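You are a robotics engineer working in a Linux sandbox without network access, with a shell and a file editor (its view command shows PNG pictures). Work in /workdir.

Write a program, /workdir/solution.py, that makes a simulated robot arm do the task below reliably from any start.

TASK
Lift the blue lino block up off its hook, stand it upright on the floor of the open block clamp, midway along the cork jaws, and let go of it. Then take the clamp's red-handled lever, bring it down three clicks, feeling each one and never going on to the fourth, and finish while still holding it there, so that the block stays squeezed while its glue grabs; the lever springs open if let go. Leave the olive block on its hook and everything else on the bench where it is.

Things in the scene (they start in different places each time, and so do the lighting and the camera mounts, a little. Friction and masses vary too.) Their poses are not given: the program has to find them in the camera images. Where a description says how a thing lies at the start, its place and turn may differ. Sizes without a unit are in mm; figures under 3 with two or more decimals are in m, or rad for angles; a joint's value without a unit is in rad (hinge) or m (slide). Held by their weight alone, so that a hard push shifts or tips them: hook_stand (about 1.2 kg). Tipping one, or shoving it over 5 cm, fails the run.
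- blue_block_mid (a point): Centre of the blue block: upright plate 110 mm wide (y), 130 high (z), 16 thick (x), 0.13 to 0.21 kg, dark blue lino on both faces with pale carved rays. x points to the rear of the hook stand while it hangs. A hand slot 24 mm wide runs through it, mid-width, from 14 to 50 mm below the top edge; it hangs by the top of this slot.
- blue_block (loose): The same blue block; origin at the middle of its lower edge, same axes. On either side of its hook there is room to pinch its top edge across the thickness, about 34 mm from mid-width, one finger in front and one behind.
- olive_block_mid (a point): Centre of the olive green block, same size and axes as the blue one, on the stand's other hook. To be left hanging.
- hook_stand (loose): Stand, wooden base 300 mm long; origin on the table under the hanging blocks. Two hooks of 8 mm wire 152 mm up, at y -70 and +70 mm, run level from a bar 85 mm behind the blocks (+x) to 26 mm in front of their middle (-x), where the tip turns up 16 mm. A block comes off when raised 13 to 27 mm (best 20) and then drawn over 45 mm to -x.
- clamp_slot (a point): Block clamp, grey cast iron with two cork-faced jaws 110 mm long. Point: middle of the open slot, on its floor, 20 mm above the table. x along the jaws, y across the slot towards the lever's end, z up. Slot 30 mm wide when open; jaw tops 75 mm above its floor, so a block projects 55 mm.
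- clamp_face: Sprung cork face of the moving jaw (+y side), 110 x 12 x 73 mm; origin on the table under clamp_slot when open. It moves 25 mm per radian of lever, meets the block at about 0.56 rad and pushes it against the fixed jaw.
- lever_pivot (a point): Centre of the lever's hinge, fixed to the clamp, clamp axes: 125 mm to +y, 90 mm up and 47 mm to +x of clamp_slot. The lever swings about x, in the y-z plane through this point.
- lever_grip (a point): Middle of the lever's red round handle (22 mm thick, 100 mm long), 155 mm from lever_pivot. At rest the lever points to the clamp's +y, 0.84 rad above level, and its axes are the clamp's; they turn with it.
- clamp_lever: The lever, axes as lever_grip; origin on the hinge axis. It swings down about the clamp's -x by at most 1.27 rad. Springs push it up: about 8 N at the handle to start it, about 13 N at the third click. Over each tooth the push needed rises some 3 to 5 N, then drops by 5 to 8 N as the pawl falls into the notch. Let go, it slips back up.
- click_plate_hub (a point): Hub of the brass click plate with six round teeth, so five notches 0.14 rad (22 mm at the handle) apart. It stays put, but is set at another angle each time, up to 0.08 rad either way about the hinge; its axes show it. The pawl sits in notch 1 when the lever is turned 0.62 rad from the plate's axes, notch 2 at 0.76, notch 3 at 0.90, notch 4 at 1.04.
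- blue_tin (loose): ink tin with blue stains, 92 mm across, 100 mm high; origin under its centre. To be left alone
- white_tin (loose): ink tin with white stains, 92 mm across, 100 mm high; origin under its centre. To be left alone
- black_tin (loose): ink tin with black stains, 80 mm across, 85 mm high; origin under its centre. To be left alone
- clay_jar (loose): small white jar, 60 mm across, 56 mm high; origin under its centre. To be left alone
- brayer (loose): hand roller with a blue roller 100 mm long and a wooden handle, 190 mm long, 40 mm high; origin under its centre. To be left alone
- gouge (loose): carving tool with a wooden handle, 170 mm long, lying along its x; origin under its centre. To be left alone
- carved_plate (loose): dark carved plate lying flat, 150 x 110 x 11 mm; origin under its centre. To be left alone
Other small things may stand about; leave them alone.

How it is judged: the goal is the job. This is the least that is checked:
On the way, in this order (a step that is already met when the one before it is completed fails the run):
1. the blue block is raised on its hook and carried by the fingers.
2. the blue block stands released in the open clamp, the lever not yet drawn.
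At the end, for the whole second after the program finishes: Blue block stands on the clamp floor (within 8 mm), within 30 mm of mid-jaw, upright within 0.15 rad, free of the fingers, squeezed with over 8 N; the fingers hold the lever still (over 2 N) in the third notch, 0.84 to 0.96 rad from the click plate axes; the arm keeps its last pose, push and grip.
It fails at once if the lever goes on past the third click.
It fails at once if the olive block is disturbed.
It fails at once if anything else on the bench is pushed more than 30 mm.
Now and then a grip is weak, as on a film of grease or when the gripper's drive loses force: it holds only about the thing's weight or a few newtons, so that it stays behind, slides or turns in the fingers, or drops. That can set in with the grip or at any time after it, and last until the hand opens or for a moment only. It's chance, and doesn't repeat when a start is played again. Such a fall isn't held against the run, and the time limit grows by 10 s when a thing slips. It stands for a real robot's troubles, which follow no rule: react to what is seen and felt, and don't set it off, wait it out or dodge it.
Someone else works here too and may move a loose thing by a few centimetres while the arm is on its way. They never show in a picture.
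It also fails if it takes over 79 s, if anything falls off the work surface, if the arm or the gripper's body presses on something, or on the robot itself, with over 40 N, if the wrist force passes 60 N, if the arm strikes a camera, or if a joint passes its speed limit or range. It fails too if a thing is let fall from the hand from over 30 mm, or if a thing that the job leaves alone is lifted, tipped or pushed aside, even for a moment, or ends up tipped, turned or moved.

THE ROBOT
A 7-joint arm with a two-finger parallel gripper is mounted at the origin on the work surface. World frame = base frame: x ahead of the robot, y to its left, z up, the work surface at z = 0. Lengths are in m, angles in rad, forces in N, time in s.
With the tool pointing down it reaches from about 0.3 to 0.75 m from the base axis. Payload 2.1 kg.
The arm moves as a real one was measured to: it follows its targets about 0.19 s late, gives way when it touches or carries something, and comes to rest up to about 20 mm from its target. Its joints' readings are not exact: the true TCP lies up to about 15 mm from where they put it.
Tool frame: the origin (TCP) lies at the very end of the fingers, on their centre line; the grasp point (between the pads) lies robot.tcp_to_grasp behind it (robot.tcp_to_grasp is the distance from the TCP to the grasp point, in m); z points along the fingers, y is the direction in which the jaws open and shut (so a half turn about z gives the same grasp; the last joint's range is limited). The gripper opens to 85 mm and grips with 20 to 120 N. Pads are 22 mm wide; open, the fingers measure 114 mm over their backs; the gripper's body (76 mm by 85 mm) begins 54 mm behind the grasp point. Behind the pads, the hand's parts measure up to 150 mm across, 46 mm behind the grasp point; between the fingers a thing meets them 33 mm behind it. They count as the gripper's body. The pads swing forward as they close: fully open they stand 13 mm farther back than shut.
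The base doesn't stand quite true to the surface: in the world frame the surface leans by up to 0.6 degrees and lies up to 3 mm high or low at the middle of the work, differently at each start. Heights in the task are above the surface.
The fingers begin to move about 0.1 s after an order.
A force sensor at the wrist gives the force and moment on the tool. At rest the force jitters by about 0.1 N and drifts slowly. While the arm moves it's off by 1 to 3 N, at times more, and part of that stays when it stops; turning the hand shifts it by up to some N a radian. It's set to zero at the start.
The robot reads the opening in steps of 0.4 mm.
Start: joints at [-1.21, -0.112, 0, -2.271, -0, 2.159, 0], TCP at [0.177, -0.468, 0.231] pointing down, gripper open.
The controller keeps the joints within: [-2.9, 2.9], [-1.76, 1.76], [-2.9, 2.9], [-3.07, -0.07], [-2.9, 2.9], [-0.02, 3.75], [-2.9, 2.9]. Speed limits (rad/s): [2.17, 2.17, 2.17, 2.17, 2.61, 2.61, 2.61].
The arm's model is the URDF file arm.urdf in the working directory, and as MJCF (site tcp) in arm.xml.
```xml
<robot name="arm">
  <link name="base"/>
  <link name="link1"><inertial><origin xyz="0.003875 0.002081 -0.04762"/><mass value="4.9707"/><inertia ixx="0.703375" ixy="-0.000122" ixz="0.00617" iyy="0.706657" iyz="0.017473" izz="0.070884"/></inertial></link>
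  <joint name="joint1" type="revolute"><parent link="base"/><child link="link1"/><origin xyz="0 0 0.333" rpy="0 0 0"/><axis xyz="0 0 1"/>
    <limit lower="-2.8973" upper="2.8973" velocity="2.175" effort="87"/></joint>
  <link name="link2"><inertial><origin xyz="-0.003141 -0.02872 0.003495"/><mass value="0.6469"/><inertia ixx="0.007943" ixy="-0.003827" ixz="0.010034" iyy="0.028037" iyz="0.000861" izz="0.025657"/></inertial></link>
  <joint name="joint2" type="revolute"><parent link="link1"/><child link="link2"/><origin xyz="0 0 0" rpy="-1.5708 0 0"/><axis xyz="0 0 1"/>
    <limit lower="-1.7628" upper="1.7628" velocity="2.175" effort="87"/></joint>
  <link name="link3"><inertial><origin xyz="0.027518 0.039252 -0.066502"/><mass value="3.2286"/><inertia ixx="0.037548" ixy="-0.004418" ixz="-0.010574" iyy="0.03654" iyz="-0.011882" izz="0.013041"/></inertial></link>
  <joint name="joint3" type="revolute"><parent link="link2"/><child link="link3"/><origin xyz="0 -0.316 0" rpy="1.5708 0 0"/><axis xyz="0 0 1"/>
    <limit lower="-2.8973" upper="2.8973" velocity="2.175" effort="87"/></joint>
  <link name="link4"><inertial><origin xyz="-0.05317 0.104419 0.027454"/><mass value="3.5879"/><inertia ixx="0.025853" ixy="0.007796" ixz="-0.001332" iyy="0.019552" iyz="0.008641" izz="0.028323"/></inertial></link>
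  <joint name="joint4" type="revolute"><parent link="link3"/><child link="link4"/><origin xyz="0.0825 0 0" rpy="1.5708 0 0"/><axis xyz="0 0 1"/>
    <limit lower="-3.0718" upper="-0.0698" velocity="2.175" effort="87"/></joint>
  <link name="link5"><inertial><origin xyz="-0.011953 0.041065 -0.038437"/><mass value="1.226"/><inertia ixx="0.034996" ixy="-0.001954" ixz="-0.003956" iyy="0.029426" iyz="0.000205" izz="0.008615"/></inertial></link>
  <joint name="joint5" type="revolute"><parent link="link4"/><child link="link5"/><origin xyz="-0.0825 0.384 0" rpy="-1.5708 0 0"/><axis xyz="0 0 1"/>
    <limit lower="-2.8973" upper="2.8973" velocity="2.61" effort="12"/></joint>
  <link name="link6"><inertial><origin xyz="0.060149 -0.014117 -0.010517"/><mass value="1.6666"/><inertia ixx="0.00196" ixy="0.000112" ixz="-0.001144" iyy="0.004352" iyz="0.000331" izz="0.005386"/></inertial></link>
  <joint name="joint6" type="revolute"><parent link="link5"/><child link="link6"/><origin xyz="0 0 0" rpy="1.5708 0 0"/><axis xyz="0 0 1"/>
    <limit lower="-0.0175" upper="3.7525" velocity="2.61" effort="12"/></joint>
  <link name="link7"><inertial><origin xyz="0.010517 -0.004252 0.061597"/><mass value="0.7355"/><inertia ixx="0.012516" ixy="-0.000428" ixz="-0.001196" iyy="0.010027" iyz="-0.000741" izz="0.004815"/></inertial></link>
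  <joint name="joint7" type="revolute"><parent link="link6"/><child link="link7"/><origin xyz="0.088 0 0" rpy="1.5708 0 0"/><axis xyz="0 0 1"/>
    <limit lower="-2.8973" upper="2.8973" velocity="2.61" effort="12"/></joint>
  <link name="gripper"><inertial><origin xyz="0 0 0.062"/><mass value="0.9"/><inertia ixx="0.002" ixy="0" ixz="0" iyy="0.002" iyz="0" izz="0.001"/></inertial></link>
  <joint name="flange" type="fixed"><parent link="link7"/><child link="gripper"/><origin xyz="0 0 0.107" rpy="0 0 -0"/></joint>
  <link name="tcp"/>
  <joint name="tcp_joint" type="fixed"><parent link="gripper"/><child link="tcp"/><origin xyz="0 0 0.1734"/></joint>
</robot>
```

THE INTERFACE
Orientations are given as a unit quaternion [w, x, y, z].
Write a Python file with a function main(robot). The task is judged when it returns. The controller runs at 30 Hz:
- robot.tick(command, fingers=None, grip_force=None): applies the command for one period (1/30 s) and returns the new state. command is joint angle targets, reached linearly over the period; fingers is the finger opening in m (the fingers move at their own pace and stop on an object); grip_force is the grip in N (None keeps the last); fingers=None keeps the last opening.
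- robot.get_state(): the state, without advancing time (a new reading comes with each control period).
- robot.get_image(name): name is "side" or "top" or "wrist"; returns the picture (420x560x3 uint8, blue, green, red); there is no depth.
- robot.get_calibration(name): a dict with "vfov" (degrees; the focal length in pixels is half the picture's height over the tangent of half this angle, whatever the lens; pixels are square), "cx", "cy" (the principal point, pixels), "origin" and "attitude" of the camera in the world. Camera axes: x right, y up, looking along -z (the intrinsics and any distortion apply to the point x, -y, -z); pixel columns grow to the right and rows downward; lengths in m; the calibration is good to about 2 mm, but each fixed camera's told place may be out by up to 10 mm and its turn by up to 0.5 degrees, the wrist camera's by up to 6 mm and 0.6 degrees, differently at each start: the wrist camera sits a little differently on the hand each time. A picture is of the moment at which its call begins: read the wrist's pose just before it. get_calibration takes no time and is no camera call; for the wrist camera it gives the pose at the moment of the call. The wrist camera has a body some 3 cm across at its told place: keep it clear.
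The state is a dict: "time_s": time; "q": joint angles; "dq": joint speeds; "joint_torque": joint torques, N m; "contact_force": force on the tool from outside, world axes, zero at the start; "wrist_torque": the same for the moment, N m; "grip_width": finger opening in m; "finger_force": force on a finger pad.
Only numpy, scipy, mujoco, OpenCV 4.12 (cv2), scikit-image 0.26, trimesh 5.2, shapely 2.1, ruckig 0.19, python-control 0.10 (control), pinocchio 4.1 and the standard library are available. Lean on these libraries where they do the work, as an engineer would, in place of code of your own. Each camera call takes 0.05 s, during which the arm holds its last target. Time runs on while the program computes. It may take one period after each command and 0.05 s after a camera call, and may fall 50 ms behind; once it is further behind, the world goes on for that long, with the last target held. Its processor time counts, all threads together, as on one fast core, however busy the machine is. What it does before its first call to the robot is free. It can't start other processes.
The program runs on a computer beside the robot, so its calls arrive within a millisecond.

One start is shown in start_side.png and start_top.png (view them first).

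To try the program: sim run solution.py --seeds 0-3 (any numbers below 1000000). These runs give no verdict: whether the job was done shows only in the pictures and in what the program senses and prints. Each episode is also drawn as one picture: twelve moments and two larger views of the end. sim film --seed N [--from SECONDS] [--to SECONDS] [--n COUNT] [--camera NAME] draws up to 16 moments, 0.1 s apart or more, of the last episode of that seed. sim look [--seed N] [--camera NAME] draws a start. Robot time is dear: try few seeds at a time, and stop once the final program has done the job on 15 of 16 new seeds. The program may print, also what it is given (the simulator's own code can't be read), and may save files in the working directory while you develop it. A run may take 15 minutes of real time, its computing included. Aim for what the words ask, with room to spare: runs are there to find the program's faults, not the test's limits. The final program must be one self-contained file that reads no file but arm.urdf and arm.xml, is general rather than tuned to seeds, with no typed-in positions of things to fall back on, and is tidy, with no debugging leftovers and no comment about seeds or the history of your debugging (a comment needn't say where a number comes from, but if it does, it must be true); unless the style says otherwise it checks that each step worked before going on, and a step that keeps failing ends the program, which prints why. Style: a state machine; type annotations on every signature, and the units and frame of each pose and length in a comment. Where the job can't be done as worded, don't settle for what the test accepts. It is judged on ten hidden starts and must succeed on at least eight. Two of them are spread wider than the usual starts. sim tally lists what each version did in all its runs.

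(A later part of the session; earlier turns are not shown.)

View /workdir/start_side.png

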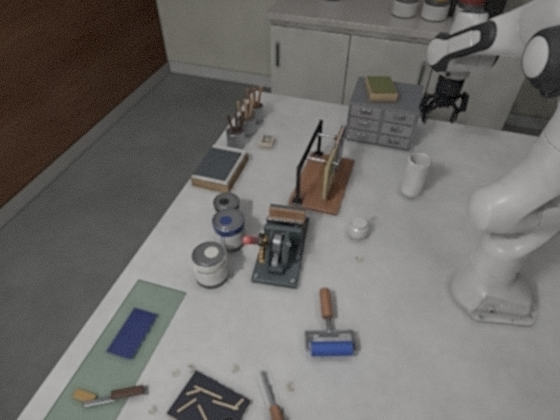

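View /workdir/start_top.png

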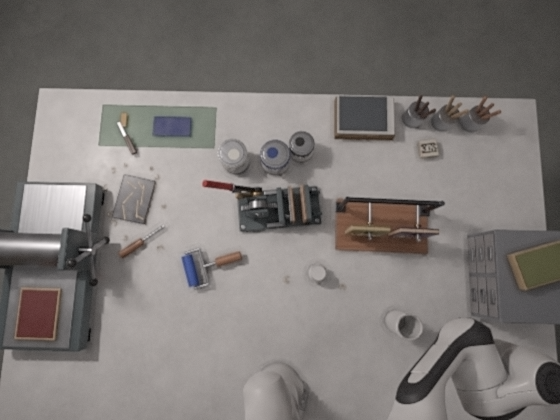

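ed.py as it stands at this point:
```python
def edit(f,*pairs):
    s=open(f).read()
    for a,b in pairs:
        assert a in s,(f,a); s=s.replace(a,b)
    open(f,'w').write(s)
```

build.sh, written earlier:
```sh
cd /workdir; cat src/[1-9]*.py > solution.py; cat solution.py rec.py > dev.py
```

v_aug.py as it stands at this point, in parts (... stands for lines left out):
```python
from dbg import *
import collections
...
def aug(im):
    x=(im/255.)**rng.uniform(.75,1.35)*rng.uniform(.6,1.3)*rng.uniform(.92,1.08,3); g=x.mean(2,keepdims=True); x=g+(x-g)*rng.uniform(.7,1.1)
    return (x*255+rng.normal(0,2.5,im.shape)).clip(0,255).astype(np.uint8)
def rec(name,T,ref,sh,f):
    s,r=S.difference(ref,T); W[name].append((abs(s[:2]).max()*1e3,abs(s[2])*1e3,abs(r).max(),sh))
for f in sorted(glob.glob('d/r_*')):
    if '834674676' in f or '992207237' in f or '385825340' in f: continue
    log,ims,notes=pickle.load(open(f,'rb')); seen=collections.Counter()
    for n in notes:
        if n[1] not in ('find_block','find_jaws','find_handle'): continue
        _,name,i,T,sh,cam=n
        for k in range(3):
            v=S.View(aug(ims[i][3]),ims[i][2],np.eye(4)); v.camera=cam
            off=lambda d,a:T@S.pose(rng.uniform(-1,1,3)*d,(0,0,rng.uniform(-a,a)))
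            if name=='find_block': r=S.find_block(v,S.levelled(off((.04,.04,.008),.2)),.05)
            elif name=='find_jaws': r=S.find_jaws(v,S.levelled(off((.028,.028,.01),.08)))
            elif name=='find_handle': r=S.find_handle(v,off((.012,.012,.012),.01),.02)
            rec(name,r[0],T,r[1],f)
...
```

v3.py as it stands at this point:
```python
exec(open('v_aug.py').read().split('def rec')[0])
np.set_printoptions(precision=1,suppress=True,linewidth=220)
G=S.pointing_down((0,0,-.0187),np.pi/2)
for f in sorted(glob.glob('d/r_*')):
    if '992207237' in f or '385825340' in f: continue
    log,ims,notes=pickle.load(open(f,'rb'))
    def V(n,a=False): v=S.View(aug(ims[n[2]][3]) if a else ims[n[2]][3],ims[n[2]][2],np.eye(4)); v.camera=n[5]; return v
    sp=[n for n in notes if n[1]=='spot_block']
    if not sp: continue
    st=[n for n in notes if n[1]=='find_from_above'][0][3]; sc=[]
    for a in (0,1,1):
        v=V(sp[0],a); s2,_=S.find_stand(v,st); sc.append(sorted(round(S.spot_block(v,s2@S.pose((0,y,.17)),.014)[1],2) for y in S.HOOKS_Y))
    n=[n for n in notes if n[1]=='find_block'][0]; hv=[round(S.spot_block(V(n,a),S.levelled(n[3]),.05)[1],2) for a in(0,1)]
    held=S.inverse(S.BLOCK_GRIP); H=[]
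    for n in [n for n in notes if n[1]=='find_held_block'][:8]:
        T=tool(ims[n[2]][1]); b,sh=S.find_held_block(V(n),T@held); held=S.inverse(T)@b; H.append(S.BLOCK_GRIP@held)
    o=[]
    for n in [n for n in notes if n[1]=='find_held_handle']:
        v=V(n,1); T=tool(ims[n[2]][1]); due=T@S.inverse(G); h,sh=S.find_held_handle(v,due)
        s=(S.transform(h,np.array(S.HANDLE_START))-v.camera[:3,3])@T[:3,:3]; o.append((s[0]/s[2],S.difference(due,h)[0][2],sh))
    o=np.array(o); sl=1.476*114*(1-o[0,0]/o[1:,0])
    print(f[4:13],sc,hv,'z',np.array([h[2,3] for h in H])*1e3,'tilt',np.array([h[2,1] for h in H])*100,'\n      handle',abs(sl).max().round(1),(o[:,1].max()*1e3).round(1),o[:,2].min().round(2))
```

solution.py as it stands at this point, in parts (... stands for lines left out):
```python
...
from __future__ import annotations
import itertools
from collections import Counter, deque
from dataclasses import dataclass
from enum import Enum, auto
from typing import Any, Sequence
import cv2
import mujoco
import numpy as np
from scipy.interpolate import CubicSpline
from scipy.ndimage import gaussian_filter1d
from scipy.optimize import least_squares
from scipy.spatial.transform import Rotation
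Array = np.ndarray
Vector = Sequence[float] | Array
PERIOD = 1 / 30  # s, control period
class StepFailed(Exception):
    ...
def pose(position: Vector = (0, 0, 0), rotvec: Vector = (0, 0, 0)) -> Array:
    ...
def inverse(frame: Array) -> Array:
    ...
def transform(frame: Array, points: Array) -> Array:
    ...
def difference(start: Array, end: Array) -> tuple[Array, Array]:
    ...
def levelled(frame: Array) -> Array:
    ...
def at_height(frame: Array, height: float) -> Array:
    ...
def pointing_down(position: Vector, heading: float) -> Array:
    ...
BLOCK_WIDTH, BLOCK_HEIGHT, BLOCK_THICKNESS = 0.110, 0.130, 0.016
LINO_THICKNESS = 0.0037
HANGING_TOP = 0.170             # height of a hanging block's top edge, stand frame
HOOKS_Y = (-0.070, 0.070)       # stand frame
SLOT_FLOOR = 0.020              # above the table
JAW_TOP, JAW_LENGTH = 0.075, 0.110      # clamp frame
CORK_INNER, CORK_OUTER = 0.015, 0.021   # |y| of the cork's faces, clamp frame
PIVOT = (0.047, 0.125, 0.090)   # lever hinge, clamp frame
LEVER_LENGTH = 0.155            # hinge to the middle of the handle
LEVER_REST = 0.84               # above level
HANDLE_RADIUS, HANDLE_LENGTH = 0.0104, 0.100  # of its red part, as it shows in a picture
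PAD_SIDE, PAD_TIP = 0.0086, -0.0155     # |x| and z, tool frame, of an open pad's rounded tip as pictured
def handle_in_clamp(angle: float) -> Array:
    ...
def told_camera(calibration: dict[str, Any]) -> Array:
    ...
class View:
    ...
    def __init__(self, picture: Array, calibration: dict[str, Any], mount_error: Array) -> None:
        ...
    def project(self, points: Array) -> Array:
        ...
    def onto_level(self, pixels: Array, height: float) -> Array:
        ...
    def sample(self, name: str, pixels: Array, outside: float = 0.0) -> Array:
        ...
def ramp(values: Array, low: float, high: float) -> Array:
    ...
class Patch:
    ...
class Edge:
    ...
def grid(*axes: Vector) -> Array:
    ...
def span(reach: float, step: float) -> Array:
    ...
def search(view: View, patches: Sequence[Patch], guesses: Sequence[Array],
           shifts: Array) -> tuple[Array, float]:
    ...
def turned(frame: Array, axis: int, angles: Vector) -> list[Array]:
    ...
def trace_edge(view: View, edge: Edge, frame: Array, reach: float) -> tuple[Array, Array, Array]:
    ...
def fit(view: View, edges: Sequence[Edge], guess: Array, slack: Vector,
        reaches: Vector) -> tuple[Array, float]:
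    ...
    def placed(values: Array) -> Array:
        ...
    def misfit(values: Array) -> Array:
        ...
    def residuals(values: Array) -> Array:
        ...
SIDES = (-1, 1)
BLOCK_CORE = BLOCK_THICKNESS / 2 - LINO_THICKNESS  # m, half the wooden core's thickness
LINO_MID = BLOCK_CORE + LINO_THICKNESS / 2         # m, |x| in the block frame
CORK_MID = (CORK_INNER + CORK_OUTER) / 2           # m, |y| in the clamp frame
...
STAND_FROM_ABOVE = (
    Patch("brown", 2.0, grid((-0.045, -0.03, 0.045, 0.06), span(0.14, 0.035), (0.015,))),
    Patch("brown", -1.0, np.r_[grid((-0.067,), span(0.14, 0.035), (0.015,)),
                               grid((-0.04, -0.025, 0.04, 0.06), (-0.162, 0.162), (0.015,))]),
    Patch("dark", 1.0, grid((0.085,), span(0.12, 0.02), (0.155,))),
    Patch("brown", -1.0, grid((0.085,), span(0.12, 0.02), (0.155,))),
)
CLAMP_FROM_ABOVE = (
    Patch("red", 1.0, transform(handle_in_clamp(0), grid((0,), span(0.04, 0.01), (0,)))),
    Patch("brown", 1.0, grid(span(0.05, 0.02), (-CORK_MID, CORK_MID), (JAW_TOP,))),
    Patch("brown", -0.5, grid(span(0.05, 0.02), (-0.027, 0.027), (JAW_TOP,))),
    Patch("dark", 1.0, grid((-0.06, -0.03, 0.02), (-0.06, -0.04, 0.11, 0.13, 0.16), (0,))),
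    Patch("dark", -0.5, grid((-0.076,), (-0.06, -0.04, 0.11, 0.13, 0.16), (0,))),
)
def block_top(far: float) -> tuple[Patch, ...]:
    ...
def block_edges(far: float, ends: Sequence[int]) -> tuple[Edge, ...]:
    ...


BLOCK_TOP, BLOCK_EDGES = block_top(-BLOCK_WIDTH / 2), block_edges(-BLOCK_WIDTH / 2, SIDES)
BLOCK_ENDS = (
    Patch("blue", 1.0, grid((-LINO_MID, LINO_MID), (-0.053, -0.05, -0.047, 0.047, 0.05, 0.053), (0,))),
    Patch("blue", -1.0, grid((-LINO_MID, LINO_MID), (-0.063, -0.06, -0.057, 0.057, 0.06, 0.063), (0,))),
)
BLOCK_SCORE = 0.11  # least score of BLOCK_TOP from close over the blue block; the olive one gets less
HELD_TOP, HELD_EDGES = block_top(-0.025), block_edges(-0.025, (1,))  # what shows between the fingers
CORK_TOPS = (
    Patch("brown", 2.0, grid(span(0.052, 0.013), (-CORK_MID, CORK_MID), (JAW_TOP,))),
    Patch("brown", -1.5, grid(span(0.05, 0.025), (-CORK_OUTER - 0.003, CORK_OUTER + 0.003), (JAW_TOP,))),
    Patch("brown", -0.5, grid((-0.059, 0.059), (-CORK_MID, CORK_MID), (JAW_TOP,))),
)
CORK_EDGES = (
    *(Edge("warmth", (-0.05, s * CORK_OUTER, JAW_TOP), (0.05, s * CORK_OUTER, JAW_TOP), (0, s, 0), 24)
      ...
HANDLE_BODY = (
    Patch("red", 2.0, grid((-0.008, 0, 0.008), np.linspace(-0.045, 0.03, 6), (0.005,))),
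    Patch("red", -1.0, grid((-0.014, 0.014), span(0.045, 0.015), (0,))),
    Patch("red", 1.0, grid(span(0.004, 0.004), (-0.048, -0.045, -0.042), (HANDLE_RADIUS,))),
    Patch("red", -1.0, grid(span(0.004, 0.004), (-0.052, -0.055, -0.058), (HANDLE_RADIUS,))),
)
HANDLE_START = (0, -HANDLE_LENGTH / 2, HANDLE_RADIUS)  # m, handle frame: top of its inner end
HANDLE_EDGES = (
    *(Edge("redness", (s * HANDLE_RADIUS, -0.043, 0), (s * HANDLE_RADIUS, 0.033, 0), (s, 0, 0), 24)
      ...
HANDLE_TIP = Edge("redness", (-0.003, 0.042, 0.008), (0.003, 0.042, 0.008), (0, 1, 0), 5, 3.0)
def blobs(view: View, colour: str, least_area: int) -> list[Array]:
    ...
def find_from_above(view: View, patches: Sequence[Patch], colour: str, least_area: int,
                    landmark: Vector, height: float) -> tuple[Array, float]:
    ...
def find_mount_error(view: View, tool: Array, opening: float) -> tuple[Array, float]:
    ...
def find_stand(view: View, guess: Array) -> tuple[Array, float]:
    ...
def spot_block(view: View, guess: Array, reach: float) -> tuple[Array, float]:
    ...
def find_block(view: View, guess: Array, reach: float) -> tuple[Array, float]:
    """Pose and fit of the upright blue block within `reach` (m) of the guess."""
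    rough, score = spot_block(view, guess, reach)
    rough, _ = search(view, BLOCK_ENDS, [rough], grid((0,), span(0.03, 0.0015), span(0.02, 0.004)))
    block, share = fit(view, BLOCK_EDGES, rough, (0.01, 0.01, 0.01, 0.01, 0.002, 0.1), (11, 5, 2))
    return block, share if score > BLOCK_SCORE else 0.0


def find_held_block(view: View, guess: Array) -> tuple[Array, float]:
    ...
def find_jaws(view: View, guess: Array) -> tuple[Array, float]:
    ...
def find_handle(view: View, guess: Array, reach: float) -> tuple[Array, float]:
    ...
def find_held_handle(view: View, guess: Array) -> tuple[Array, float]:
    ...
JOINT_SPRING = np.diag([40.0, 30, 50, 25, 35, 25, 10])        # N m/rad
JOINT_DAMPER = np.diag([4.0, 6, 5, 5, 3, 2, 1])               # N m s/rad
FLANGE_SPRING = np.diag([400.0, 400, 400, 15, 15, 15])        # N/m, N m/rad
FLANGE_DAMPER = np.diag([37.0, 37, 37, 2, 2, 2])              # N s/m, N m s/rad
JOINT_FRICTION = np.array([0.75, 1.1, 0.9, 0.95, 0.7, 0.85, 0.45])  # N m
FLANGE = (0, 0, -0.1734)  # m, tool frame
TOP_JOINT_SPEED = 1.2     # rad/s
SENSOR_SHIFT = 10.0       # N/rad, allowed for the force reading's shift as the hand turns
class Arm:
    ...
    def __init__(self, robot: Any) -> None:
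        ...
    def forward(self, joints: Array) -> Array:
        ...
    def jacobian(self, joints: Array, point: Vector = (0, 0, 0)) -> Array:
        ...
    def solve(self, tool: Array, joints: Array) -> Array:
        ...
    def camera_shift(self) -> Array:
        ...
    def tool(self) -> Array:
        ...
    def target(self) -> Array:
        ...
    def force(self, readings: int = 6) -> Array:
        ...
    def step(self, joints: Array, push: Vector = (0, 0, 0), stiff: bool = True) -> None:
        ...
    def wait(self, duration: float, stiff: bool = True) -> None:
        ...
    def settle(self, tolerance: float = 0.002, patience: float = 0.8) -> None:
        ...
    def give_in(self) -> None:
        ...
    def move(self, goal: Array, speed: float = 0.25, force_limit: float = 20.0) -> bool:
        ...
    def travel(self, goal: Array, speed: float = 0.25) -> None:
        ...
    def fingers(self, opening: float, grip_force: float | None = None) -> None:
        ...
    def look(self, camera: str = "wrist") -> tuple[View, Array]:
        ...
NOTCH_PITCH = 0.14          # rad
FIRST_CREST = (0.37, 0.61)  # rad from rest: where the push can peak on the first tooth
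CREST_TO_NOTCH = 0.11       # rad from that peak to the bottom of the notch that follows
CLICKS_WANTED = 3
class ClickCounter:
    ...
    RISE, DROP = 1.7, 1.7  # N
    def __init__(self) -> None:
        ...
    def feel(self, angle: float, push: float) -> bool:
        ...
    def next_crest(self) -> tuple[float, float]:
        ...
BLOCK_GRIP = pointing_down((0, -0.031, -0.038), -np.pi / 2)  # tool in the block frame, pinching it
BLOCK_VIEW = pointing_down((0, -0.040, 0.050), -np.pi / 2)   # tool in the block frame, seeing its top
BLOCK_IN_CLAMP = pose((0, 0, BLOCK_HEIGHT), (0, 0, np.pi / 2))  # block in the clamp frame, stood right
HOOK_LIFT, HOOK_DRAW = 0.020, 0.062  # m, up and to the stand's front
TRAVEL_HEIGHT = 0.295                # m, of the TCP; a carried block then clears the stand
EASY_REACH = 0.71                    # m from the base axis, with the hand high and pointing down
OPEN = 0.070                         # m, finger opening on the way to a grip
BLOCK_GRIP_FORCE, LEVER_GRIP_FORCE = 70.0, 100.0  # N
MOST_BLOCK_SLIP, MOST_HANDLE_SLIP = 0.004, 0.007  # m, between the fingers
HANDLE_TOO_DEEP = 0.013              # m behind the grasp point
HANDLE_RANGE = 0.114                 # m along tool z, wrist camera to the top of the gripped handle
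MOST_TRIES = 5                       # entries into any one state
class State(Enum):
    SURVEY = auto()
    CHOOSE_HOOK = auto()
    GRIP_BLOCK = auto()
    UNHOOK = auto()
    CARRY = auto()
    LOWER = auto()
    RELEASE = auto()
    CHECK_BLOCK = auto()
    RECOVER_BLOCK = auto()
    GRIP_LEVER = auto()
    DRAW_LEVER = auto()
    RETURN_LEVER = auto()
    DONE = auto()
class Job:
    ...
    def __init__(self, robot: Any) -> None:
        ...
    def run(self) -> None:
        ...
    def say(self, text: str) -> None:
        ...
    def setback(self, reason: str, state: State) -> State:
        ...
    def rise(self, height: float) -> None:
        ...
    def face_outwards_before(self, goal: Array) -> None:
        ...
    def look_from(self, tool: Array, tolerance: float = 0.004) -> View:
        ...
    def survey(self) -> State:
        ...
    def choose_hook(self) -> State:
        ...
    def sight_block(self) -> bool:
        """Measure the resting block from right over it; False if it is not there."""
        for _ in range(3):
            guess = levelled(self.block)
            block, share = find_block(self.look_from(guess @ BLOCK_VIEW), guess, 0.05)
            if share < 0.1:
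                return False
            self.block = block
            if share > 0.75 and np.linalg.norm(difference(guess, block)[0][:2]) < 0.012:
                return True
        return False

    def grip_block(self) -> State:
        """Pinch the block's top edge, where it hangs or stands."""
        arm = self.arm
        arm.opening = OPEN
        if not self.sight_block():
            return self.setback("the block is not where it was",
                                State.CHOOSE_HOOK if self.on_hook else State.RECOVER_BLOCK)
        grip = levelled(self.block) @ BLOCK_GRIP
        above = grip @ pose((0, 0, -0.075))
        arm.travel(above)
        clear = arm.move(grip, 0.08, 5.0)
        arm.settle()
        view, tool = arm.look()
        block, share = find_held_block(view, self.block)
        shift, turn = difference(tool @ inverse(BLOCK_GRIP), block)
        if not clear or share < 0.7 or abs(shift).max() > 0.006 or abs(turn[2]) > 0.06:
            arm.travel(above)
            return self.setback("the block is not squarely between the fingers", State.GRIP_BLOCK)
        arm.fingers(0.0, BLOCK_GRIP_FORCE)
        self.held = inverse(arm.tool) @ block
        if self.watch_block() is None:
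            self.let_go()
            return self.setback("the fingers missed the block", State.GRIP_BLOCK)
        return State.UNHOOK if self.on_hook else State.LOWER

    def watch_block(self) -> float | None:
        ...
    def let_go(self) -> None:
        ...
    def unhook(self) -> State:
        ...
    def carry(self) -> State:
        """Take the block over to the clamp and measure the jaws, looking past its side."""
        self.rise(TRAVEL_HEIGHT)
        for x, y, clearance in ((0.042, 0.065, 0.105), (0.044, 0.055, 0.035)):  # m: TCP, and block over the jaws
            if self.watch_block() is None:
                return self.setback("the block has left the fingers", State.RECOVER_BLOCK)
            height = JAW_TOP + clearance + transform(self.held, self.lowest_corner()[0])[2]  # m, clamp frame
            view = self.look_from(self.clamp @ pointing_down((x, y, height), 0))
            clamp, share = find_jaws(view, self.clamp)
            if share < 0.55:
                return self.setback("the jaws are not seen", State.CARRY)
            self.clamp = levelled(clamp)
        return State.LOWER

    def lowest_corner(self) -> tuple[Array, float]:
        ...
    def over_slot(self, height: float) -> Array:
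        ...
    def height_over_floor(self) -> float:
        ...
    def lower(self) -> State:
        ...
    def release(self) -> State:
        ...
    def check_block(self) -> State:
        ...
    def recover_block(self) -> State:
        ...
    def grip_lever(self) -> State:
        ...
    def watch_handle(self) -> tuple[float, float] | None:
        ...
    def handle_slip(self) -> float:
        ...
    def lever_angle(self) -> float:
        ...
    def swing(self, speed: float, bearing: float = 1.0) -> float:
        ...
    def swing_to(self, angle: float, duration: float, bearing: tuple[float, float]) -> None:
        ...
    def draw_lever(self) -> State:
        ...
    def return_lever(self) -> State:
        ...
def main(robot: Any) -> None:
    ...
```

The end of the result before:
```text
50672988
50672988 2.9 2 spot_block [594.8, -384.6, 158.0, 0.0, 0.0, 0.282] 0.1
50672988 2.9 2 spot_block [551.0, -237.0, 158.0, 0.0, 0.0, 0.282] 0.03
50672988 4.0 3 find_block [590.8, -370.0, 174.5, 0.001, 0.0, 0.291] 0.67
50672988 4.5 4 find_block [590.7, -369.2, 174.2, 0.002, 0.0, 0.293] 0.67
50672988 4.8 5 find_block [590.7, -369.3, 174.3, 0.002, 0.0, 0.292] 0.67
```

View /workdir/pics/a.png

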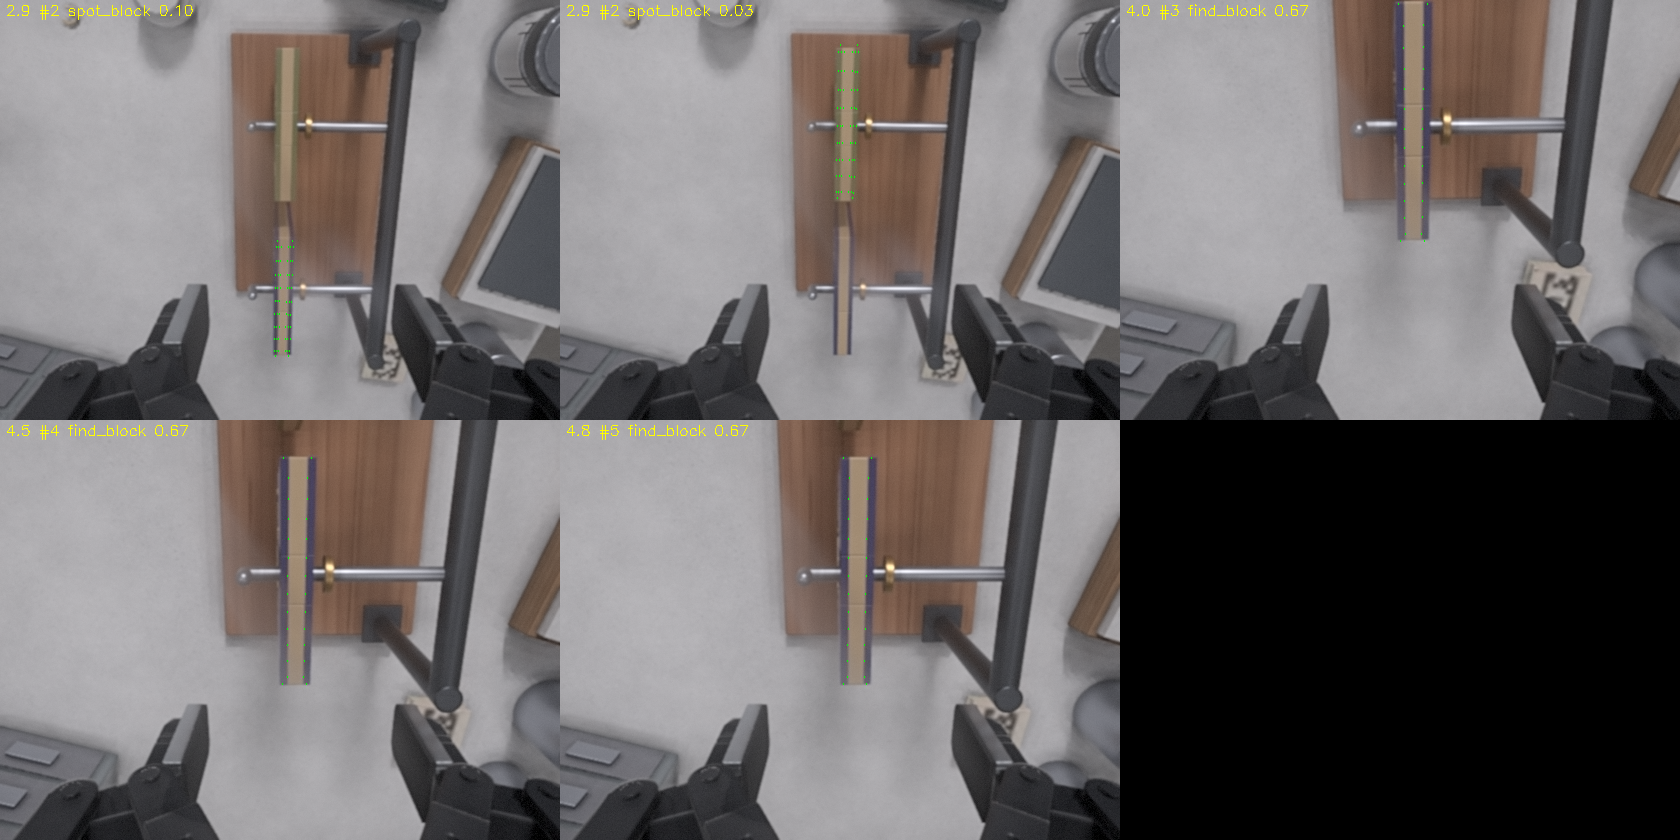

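```bash
cd /workdir; python - <<'E'
from ed import edit
edit('src/2_vision.py',
('''BLOCK_SCORE = 0.11''','''CORE_ENDS = tuple(Edge("warmth", (-0.002, e * BLOCK_WIDTH / 2, 0), (0.002, e * BLOCK_WIDTH / 2, 0), (0, e, 0), 3, 3.0)
                  for e in SIDES)  # these show against the bench, but not against wood
BLOCK_SCORE = 0.11'''),
('''    block, share = fit(view, BLOCK_EDGES, rough, (0.01, 0.01, 0.01, 0.01, 0.002, 0.1), (11, 5, 2))
''','''    slack = (0.01, 0.01, 0.01, 0.01, 0.002, 0.1)
    block, share = fit(view, BLOCK_EDGES, rough, slack, (11, 5, 2))
    if share < 0.75:
        block, _ = fit(view, BLOCK_EDGES + CORE_ENDS, block, slack, (11, 5, 2))
'''),("BLOCK_SCORE = 0.11","BLOCK_SCORE = 0.09"))
edit('src/4_task.py',("if share > 0.75 and np.linalg","if share > 0.55 and np.linalg"),
('''        grip = levelled(self.block) @ BLOCK_GRIP
        above = grip @ pose((0, 0, -0.075))
        arm.travel(above)
        clear = arm.move(grip, 0.08, 5.0)
        arm.settle()
        view, tool = arm.look()
        block, share = find_held_block(view, self.block)
        shift, turn = difference(tool @ inverse(BLOCK_GRIP), block)
        if not clear or share < 0.7 or abs(shift).max() > 0.006 or abs(turn[2]) > 0.06:
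''','''        above = levelled(self.block) @ BLOCK_GRIP @ pose((0, 0, -0.075))
        arm.travel(above)
        if not self.straddle_block():
'''),("self.held = inverse(arm.tool) @ block\n        if self.watch","self.held = inverse(arm.tool) @ self.block\n        if self.watch"),
('''    def grip_block(self)''','''    def straddle_block(self) -> bool:
        """Bring the open fingers to the grip, correcting small errors by what the camera sees there."""
        for _ in range(3):
            if not self.arm.move(levelled(self.block) @ BLOCK_GRIP, 0.08, 5.0):
                return False
            self.arm.settle()
            view, tool = self.arm.look()
            block, share = find_held_block(view, self.block)
            shift, turn = difference(tool @ inverse(BLOCK_GRIP), block)
            if share < 0.6 or abs(shift).max() > 0.015:
                return False
            self.block = block
            if abs(shift).max() < 0.005 and abs(turn[2]) < 0.05:
                return True
        return False

    def grip_block(self)'''))
E
sh build.sh; python -m pyflakes solution.py; awk 'length>120{print FNR}' solution.py
# offline: add random lens smears to the lighting changes
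python - <<'E'
s=open('v_aug.py').read()
s=s.replace("    return (x*255","    yy,xx=np.mgrid[:420,:560]; w=.6*np.exp(-((xx-rng.uniform(180,380))**2+(yy-rng.uniform(0,300))**2)/2/rng.uniform(30,60)**2)[...,None]; x=x*(1-w)+w*(.5*cv2.GaussianBlur(x,(0,0),8)+.5*np.percentile(x,70))\n    return (x*255")
s=s.replace("not in ('find_block','find_jaws','find_handle')","not in ('find_block','find_jaws','find_handle','find_held_block','find_mount_error')").replace("range(3)","range(1 if name=='find_held_block' else 3)").replace("            rec(name,r[0]","            elif name=='find_held_block': r=S.find_held_block(v,off((.001,.003,.003),.01))\n            else: r=S.find_mount_error(v,tool(ims[i][1]),.0854)\n            rec(name,r[0]")
open('v_aug.py','w').write(s)
E
python v_aug.py; sed -i "s/if '992207237' in f or/if '834674676' in f or '50672988' in f or '851631998' in f or '992207237' in f or/" v3.py; python v3.py | cut -c1-75; sim run solution.py --seeds 301 | grep -vE ' s  [A-Z_]+$|printed|drawn'
```

```text
find_mount_error 66 xy [1.05 3.1  3.12] z [1.8 1.9] rot [0.    0.024] score [0.91 0.91 1.  ]
find_block 165 xy [0.11 0.46 1.39] z [2.1 4. ] rot [0.012 0.015] score [0.58 0.67 0.92]
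find_held_block 186 xy [0.17 0.92 8.08] z [3.9 5.3] rot [0.085 0.206] score [0.75 0.87 1.  ]
find_jaws 132 xy [0.31 0.83 0.96] z [2.3 3.9] rot [0.013 0.021] score [0.57 0.77 0.95]
find_handle 84 xy [0.3  0.93 1.38] z [2.8 3.8] rot [0.008 0.01 ] score [0.62 0.71 0.84]
[519.3, -450.1, 172.3, 0.007, 0.0, -0.099] 1.0
[519.2, -450.2, 172.1, 0.006, -0.0, -0.099] 1.0
139564387 [[0.03, 0.27], [0.02, 0.24], [0.02, 0.08]] [0.5, 0.55] z [-1.3 -1
      handle 3.2 -0.6 0.62
34316728. [[0.03, 0.23], [0.03, 0.18], [0.02, 0.19]] [0.58, 0.5] z [-0.5 -0
      handle 11.2 13.9 0.51
402591470 [[0.04, 0.19], [0.05, 0.14], [0.03, 0.13]] [0.43, 0.2] z [-2.3 -2
      handle 2.0 -4.4 0.55
403574458 [[0.03, 0.28], [0.03, 0.28], [0.03, 0.11]] [0.61, 0.62] z [-1.3 -
      handle 1.7 -0.2 0.68
436662071 [[0.03, 0.24], [0.02, 0.14], [0.03, 0.19]] [0.62, 0.38] z [ 0.5  
      handle 6.9 -4.1 0.41
561078961 [[0.04, 0.23], [0.01, 0.12], [0.04, 0.19]] [0.57, 0.54] z [-1.5 -
      handle 2.4 -5.9 0.54
561112436 [[0.04, 0.24], [0.02, 0.2], [0.03, 0.17]] [0.57, 0.38] z [-0.2 -0
      handle 2.2 -5.9 0.52
561408185 [[0.04, 0.31], [0.05, 0.27], [0.04, 0.22]] [0.53, 0.51] z [-1.7 -
      handle 1.3 -0.8 0.54
564064855 [[0.04, 0.27], [0.02, 0.11], [0.03, 0.17]] [0.54, 0.21] z [-1.7 -
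      handle 1.4 -0.9 0.56
566929870 [[0.04, 0.11], [0.03, 0.08], [0.03, 0.08]] [0.3, 0.23] z [-1.3 -1
      handle 2.3 -1.8 0.4
567158895 [[0.03, 0.24], [0.03, 0.22], [0.03, 0.26]] [0.62, 0.51] z [-0.4 -
      handle 1.8 1.6 0.5
583207734 [[0.03, 0.24], [0.02, 0.13], [0.03, 0.11]] [0.45, 0.4] z [ -0.5  
      handle 8.0 -4.0 0.48
600093002 [[0.04, 0.19], [0.03, 0.11], [0.02, 0.12]] [0.5, 0.29] z [-0.8 -0
      handle 1.7 -2.5 0.66
603523653 [[0.04, 0.24], [0.03, 0.12], [0.04, 0.16]] [0.59, 0.48] z [-1.  -
      handle 2.8 -1.8 0.53
603875826 [[0.04, 0.15], [0.04, 0.08], [0.03, 0.12]] [0.45, 0.45] z [-1.3 -
      handle 3.2 -5.5 0.45
604186331 [[0.04, 0.27], [0.03, 0.16], [0.04, 0.18]] [0.47, 0.29] z [-1.9 -
      handle 1.4 -2.0 0.52
783491390 [[0.03, 0.19], [0.04, 0.19], [0.03, 0.16]] [0.56, 0.49] z [ -0.4 
      handle 3.0 -1.1 0.62
827447135 [[0.03, 0.27], [0.03, 0.32], [0.03, 0.24]] [0.59, 0.44] z [-0.6 -
      handle 1.5 -2.4 0.59
943081250 [[0.03, 0.2], [0.04, 0.22], [0.03, 0.18]] [0.47, 0.36] z [1.  0.5
      handle 2.3 -2.4 0.59
945396587 [[0.04, 0.26], [0.04, 0.16], [0.05, 0.36]] [0.57, 0.36] z [-1.2 -
      handle 3.1 -0.9 0.54
seed 301: ran (31.49 s, 0.09 s of it while the program computed)
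  peaks (forces smoothed over 0.04 s; joint_speed as a share of its limit): {'wrist_N': 15.82, 'joint_speed': 0.45}
     17.5 s    block -3 mm from mid-jaw, its top -0 mm from due height
     26.4 s    click 1, over the tooth at 0.425 rad
     27.6 s    click 2, over the tooth at 0.556 rad
     28.8 s    click 3, over the tooth at 0.688 rad
     30.1 s    resting 0.001 rad from the notch
     30.1 s  done: holding the lever in its third notch
1 run
```

```bash
cd /workdir; sed -i 's/            if share < 0.55:/            if share < 0.45:/' src/4_task.py; sh build.sh; md5sum solution.py
sim run solution.py --seeds 400-407 > o1.txt; grep -vE ' s  [A-Z_]+$|printed|drawn' o1.txt
```

```text
1c92b53ec964c685627a1d744ccc639e  solution.py
seed 400: ran (31.61 s, 0.09 s of it while the program computed)
  peaks (forces smoothed over 0.04 s; joint_speed as a share of its limit): {'wrist_N': 15.65, 'joint_speed': 0.46}
     17.2 s    block -3 mm from mid-jaw, its top -0 mm from due height
     26.4 s    click 1, over the tooth at 0.455 rad
     27.7 s    click 2, over the tooth at 0.586 rad
     28.9 s    click 3, over the tooth at 0.719 rad
     30.3 s    resting -0.004 rad from the notch
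     30.3 s  done: holding the lever in its third notch
seed 401: ran (31.44 s, 0.26 s of it while the program computed)
  peaks (forces smoothed over 0.04 s; joint_speed as a share of its limit): {'wrist_N': 15.75, 'joint_speed': 0.46}
     16.0 s    block -2 mm from mid-jaw, its top 2 mm from due height
     26.2 s    click 1, over the tooth at 0.506 rad
     27.5 s    click 2, over the tooth at 0.638 rad
     28.7 s    click 3, over the tooth at 0.772 rad
     30.1 s    resting -0.002 rad from the notch
     30.1 s  done: holding the lever in its third notch
seed 402: ran (32.08 s, 0.13 s of it while the program computed)
  peaks (forces smoothed over 0.04 s; joint_speed as a share of its limit): {'wrist_N': 15.76, 'joint_speed': 0.46}
     16.6 s    block -6 mm from mid-jaw, its top 1 mm from due height
     26.9 s    click 1, over the tooth at 0.551 rad
     28.1 s    click 2, over the tooth at 0.688 rad
     29.4 s    click 3, over the tooth at 0.827 rad
     30.7 s    resting 0.002 rad from the notch
     30.7 s  done: holding the lever in its third notch
seed 403: ran (30.44 s, 0.23 s of it while the program computed)
  peaks (forces smoothed over 0.04 s; joint_speed as a share of its limit): {'wrist_N': 14.72, 'joint_speed': 0.5}
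     16.1 s    block -2 mm from mid-jaw, its top 0 mm from due height
     25.3 s    click 1, over the tooth at 0.409 rad
     26.5 s    click 2, over the tooth at 0.544 rad
     27.7 s    click 3, over the tooth at 0.680 rad
     29.1 s    resting -0.002 rad from the notch
     29.1 s  done: holding the lever in its third notch
seed 404: ran (31.24 s, 0.19 s of it while the program computed)
  peaks (forces smoothed over 0.04 s; joint_speed as a share of its limit): {'wrist_N': 15.56, 'joint_speed': 0.46}
     16.5 s    block -5 mm from mid-jaw, its top -0 mm from due height
     26.1 s    click 1, over the tooth at 0.474 rad
     27.4 s    click 2, over the tooth at 0.610 rad
     28.5 s    click 3, over the tooth at 0.743 rad
     29.9 s    resting -0.001 rad from the notch
     29.9 s  done: holding the lever in its third notch
seed 405: ran (32.98 s, 0.13 s of it while the program computed)
  peaks (forces smoothed over 0.04 s; joint_speed as a share of its limit): {'wrist_N': 17.1, 'joint_speed': 0.45}
     17.6 s    block 0 mm from mid-jaw, its top -2 mm from due height
     27.8 s    click 1, over the tooth at 0.550 rad
     29.0 s    click 2, over the tooth at 0.681 rad
     30.3 s    click 3, over the tooth at 0.810 rad
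     31.6 s    resting -0.007 rad from the notch
     31.6 s  done: holding the lever in its third notch
seed 406: ran (30.95 s, 0.33 s of it while the program computed)
  peaks (forces smoothed over 0.04 s; joint_speed as a share of its limit): {'wrist_N': 15.52, 'joint_speed': 0.45}
     17.0 s    block -4 mm from mid-jaw, its top -1 mm from due height
     25.9 s    click 1, over the tooth at 0.417 rad
     27.0 s    click 2, over the tooth at 0.549 rad
     28.2 s    click 3, over the tooth at 0.682 rad
     29.6 s    resting -0.004 rad from the notch
     29.6 s  done: holding the lever in its third notch
seed 407: ran (30.91 s, 0.23 s of it while the program computed)
  peaks (forces smoothed over 0.04 s; joint_speed as a share of its limit): {'wrist_N': 15.18, 'joint_speed': 0.46}
     16.7 s    block -2 mm from mid-jaw, its top 0 mm from due height
     25.7 s    click 1, over the tooth at 0.414 rad
     27.0 s    click 2, over the tooth at 0.548 rad
     28.2 s    click 3, over the tooth at 0.683 rad
     29.6 s    resting -0.002 rad from the notch
     29.6 s  done: holding the lever in its third notch
8 run
```

```bash
cd /workdir; sim run solution.py --seeds 408-415 > o2.txt; grep -vE ' s  [A-Z_]+$|printed|drawn' o2.txt
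python - <<'E'
import cv2,numpy as np,re
F=[l.split()[-1] for f in('o1.txt','o2.txt') for l in open(f) if 'drawn' in l]
I=[cv2.resize(cv2.imread(f)[675+90:675+310,600+130:600+540],None,fx=1.25,fy=1.25,interpolation=cv2.INTER_CUBIC) for f in F]
cv2.imwrite('pics/a.png',np.vstack([np.hstack(I[i:i+4]) for i in range(0,16,4)]))
I=[cv2.imread(f)[675:675+260,200:480] for f in F]
cv2.imwrite('pics/b.png',np.vstack([np.hstack(I[i:i+4]) for i in range(0,16,4)]))
E
```

View /workdir/pics/a.png

View /workdir/pics/b.png

```text
seed 408: ran (32.41 s, 0.16 s of it while the program computed)
  peaks (forces smoothed over 0.04 s; joint_speed as a share of its limit): {'wrist_N': 16.99, 'joint_speed': 0.45}
     18.0 s    block -0 mm from mid-jaw, its top 0 mm from due height
     27.2 s    click 1, over the tooth at 0.470 rad
     28.5 s    click 2, over the tooth at 0.601 rad
     29.7 s    click 3, over the tooth at 0.732 rad
     31.1 s    resting -0.003 rad from the notch
     31.1 s  done: holding the lever in its third notch
seed 409: ran (31.37 s, 0.18 s of it while the program computed)
  peaks (forces smoothed over 0.04 s; joint_speed as a share of its limit): {'wrist_N': 15.42, 'joint_speed': 0.53}
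     16.2 s    block -1 mm from mid-jaw, its top 1 mm from due height
     26.1 s    click 1, over the tooth at 0.483 rad
     27.4 s    click 2, over the tooth at 0.618 rad
     28.7 s    click 3, over the tooth at 0.755 rad
     30.0 s    resting -0.004 rad from the notch
     30.0 s  done: holding the lever in its third notch
seed 410: ran (31.89 s, 0.14 s of it while the program computed)
  peaks (forces smoothed over 0.04 s; joint_speed as a share of its limit): {'wrist_N': 16.48, 'joint_speed': 0.46}
     17.2 s    block -1 mm from mid-jaw, its top -0 mm from due height
     26.7 s    click 1, over the tooth at 0.492 rad
     27.9 s    click 2, over the tooth at 0.624 rad
     29.2 s    click 3, over the tooth at 0.757 rad
     30.5 s    resting -0.002 rad from the notch
     30.5 s  done: holding the lever in its third notch
seed 411: ran (32.47 s, 0.33 s of it while the program computed)
  peaks (forces smoothed over 0.04 s; joint_speed as a share of its limit): {'wrist_N': 16.66, 'joint_speed': 0.46}
     17.3 s    block -6 mm from mid-jaw, its top -0 mm from due height
     27.2 s    click 1, over the tooth at 0.529 rad
     28.5 s    click 2, over the tooth at 0.662 rad
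     29.8 s    click 3, over the tooth at 0.794 rad
     31.1 s    resting -0.003 rad from the notch
     31.1 s  done: holding the lever in its third notch
seed 412: ran (31.13 s, 0.22 s of it while the program computed)
  peaks (forces smoothed over 0.04 s; joint_speed as a share of its limit): {'wrist_N': 15.82, 'joint_speed': 0.46}
     16.4 s    block -0 mm from mid-jaw, its top -1 mm from due height
     25.9 s    click 1, over the tooth at 0.466 rad
     27.1 s    click 2, over the tooth at 0.596 rad
     28.4 s    click 3, over the tooth at 0.727 rad
     29.8 s    resting -0.002 rad from the notch
     29.8 s  done: holding the lever in its third notch
seed 413: ran (33.28 s, 0.17 s of it while the program computed)
  peaks (forces smoothed over 0.04 s; joint_speed as a share of its limit): {'wrist_N': 16.52, 'joint_speed': 0.46}
     18.2 s    block 0 mm from mid-jaw, its top -1 mm from due height
     28.1 s    click 1, over the tooth at 0.517 rad
     29.3 s    click 2, over the tooth at 0.650 rad
     30.6 s    click 3, over the tooth at 0.786 rad
     31.9 s    resting -0.004 rad from the notch
     31.9 s  done: holding the lever in its third notch
seed 414: ran (30.87 s, 0.26 s of it while the program computed)
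  peaks (forces smoothed over 0.04 s; joint_speed as a share of its limit): {'wrist_N': 15.37, 'joint_speed': 0.45}
     16.7 s    block 5 mm from mid-jaw, its top -1 mm from due height
     25.7 s    click 1, over the tooth at 0.450 rad
     27.0 s    click 2, over the tooth at 0.582 rad
     28.2 s    click 3, over the tooth at 0.715 rad
     29.5 s    resting 0.000 rad from the notch
     29.5 s  done: holding the lever in its third notch
seed 415: ran (31.0 s, 0.25 s of it while the program computed)
  peaks (forces smoothed over 0.04 s; joint_speed as a share of its limit): {'wrist_N': 16.62, 'joint_speed': 0.45}
     16.2 s    block -3 mm from mid-jaw, its top 1 mm from due height
     25.8 s    click 1, over the tooth at 0.501 rad
     27.1 s    click 2, over the tooth at 0.631 rad
     28.3 s    click 3, over the tooth at 0.762 rad
     29.6 s    resting -0.003 rad from the notch
     29.6 s  done: holding the lever in its third notch
8 run
```

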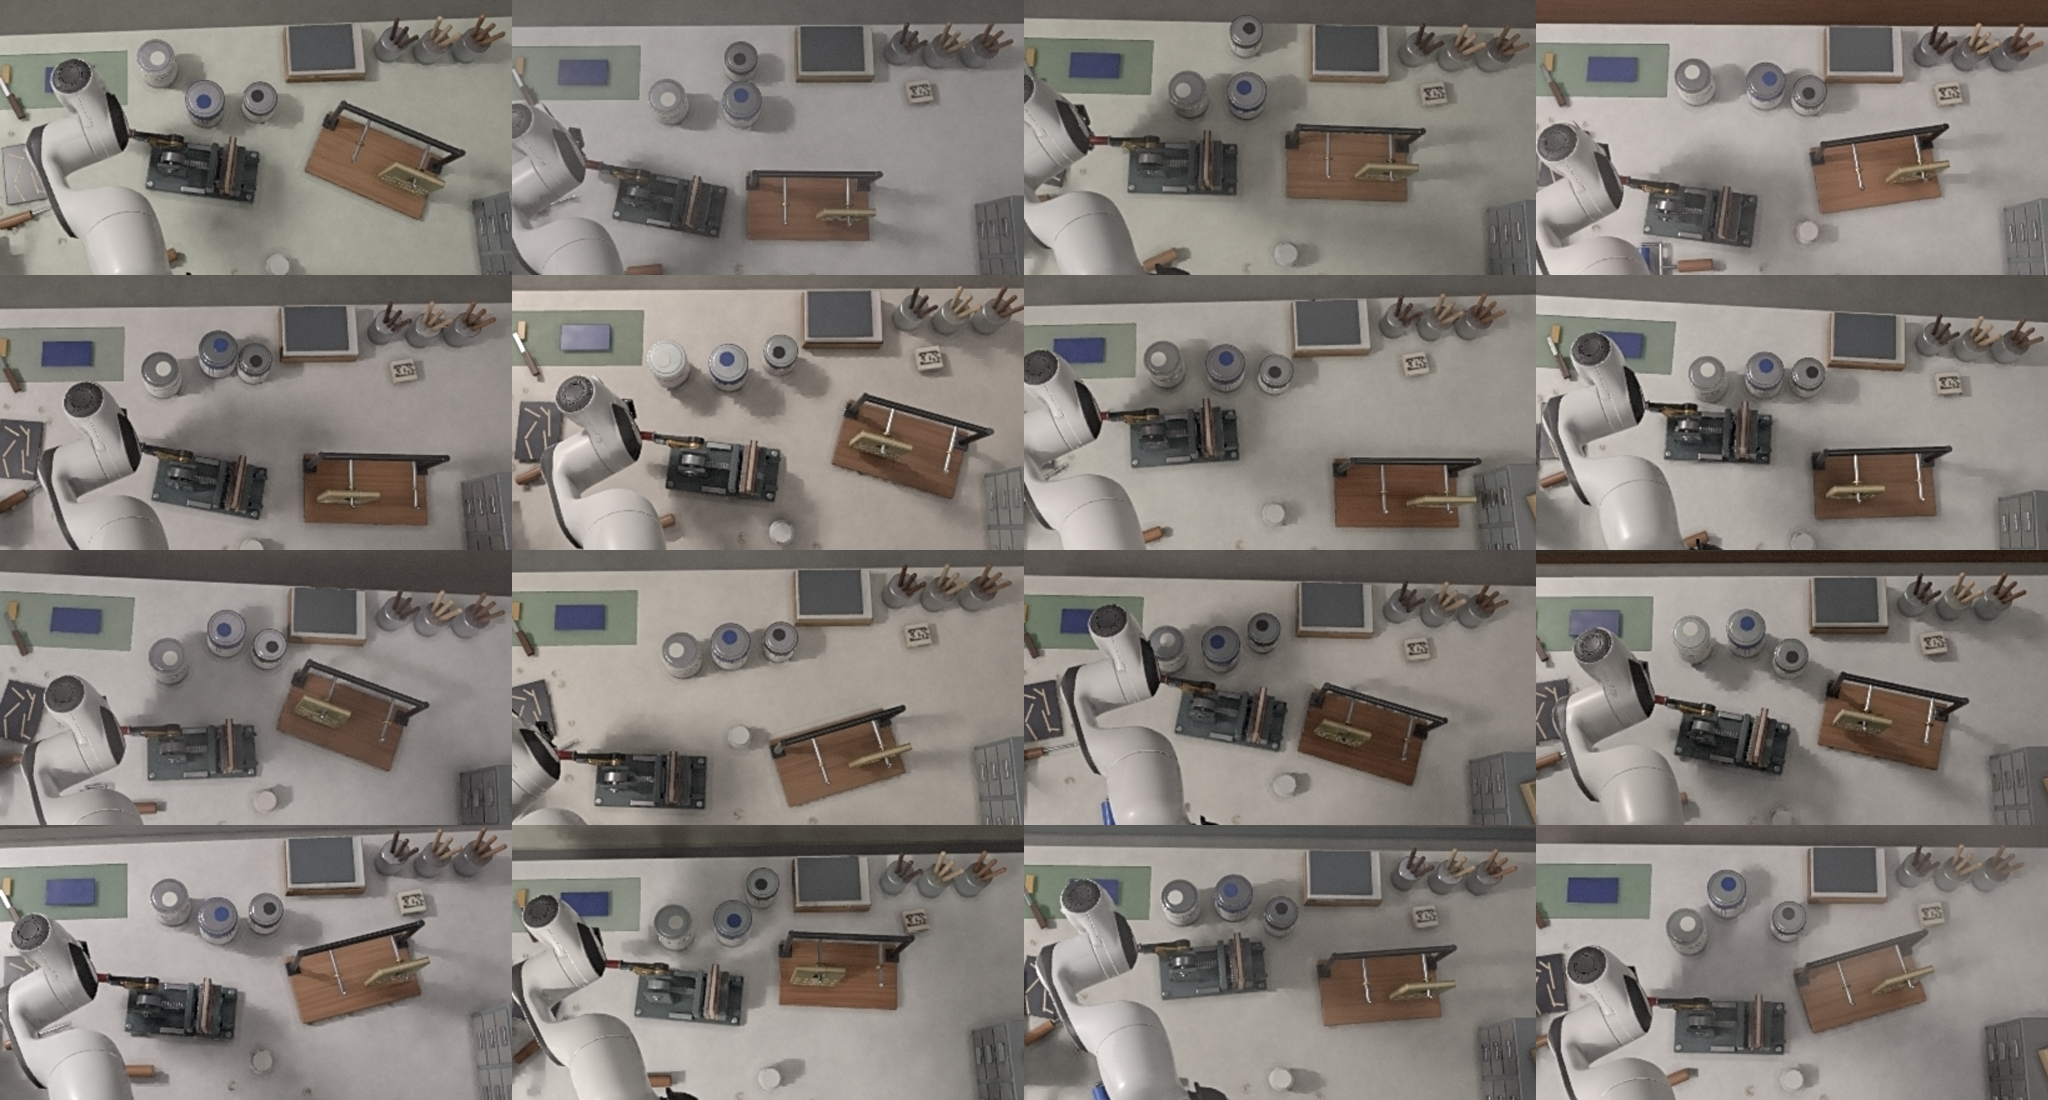

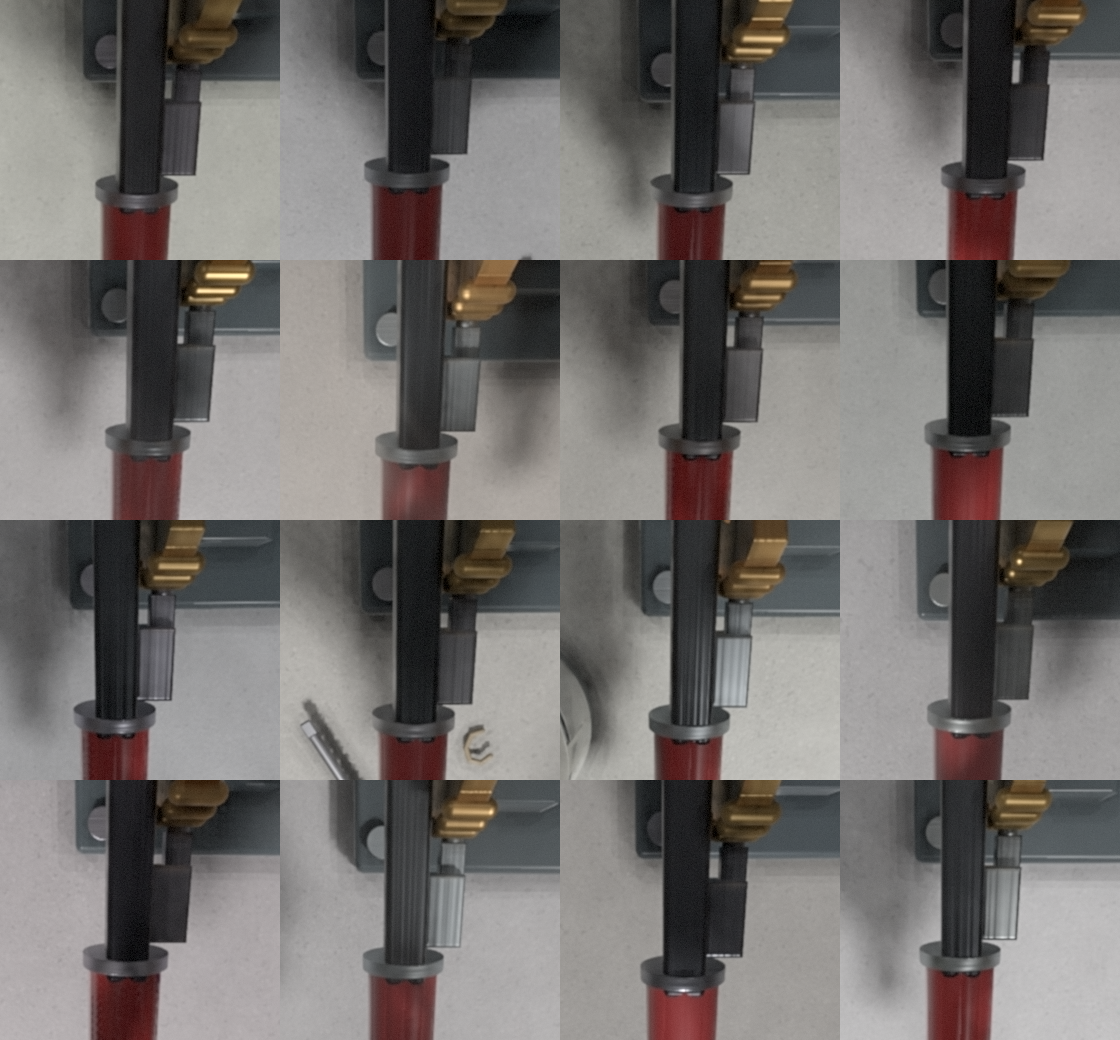

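```bash
cd /workdir && md5sum solution.py && wc -l solution.py && sim tally | tail -60
```

```text
1c92b53ec964c685627a1d744ccc639e  solution.py
1069 solution.py
versions 1-8: 26 runs
version 9, dev_a.py: 1 runs, on seeds 3; peak wrist force 16 N, highest fall 43 mm, largest shift of a thing to be left alone 749 mm
version 10, dev_b.py: 1 runs, on seeds 6; peak wrist force 18 N, highest fall 13 mm, largest shift of a thing to be left alone 0 mm
version 11, dev_a.py: 1 runs, on seeds 3; peak wrist force 17 N, highest fall 2 mm, largest shift of a thing to be left alone 0 mm
version 12, solution.py: 8 runs, on seeds 100-107; peak wrist force 17 N, highest fall 0 mm, largest shift of a thing to be left alone 0 mm
version 13, dev.py: 3 runs, on seeds 101,103,106; peak wrist force 15 N, highest fall 2 mm, largest shift of a thing to be left alone 0 mm
version 14, solution.py: 8 runs, on seeds 200-207; peak wrist force 17 N, highest fall 0 mm, largest shift of a thing to be left alone 0 mm
version 15, dev_a.py: 2 runs, on seeds 201,205; peak wrist force 4 N, highest fall 0 mm, largest shift of a thing to be left alone 0 mm
version 16, dev.py: 2 runs, on seeds 201,205; peak wrist force 17 N, highest fall 0 mm, largest shift of a thing to be left alone 0 mm
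version 17, solution.py: 8 runs, on seeds 300-307; peak wrist force 17 N, highest fall 0 mm, largest shift of a thing to be left alone 0 mm
version 18, dev_a.py: 1 runs, on seeds 301; peak wrist force 2 N, highest fall 0 mm, largest shift of a thing to be left alone 0 mm
version 19, solution.py: 1 runs, on seeds 301; peak wrist force 16 N, highest fall 0 mm, largest shift of a thing to be left alone 0 mm
version 20, solution.py as it stands: 16 runs, on seeds 400-415; peak wrist force 17 N, highest fall 0 mm, largest shift of a thing to be left alone 0 mm
```

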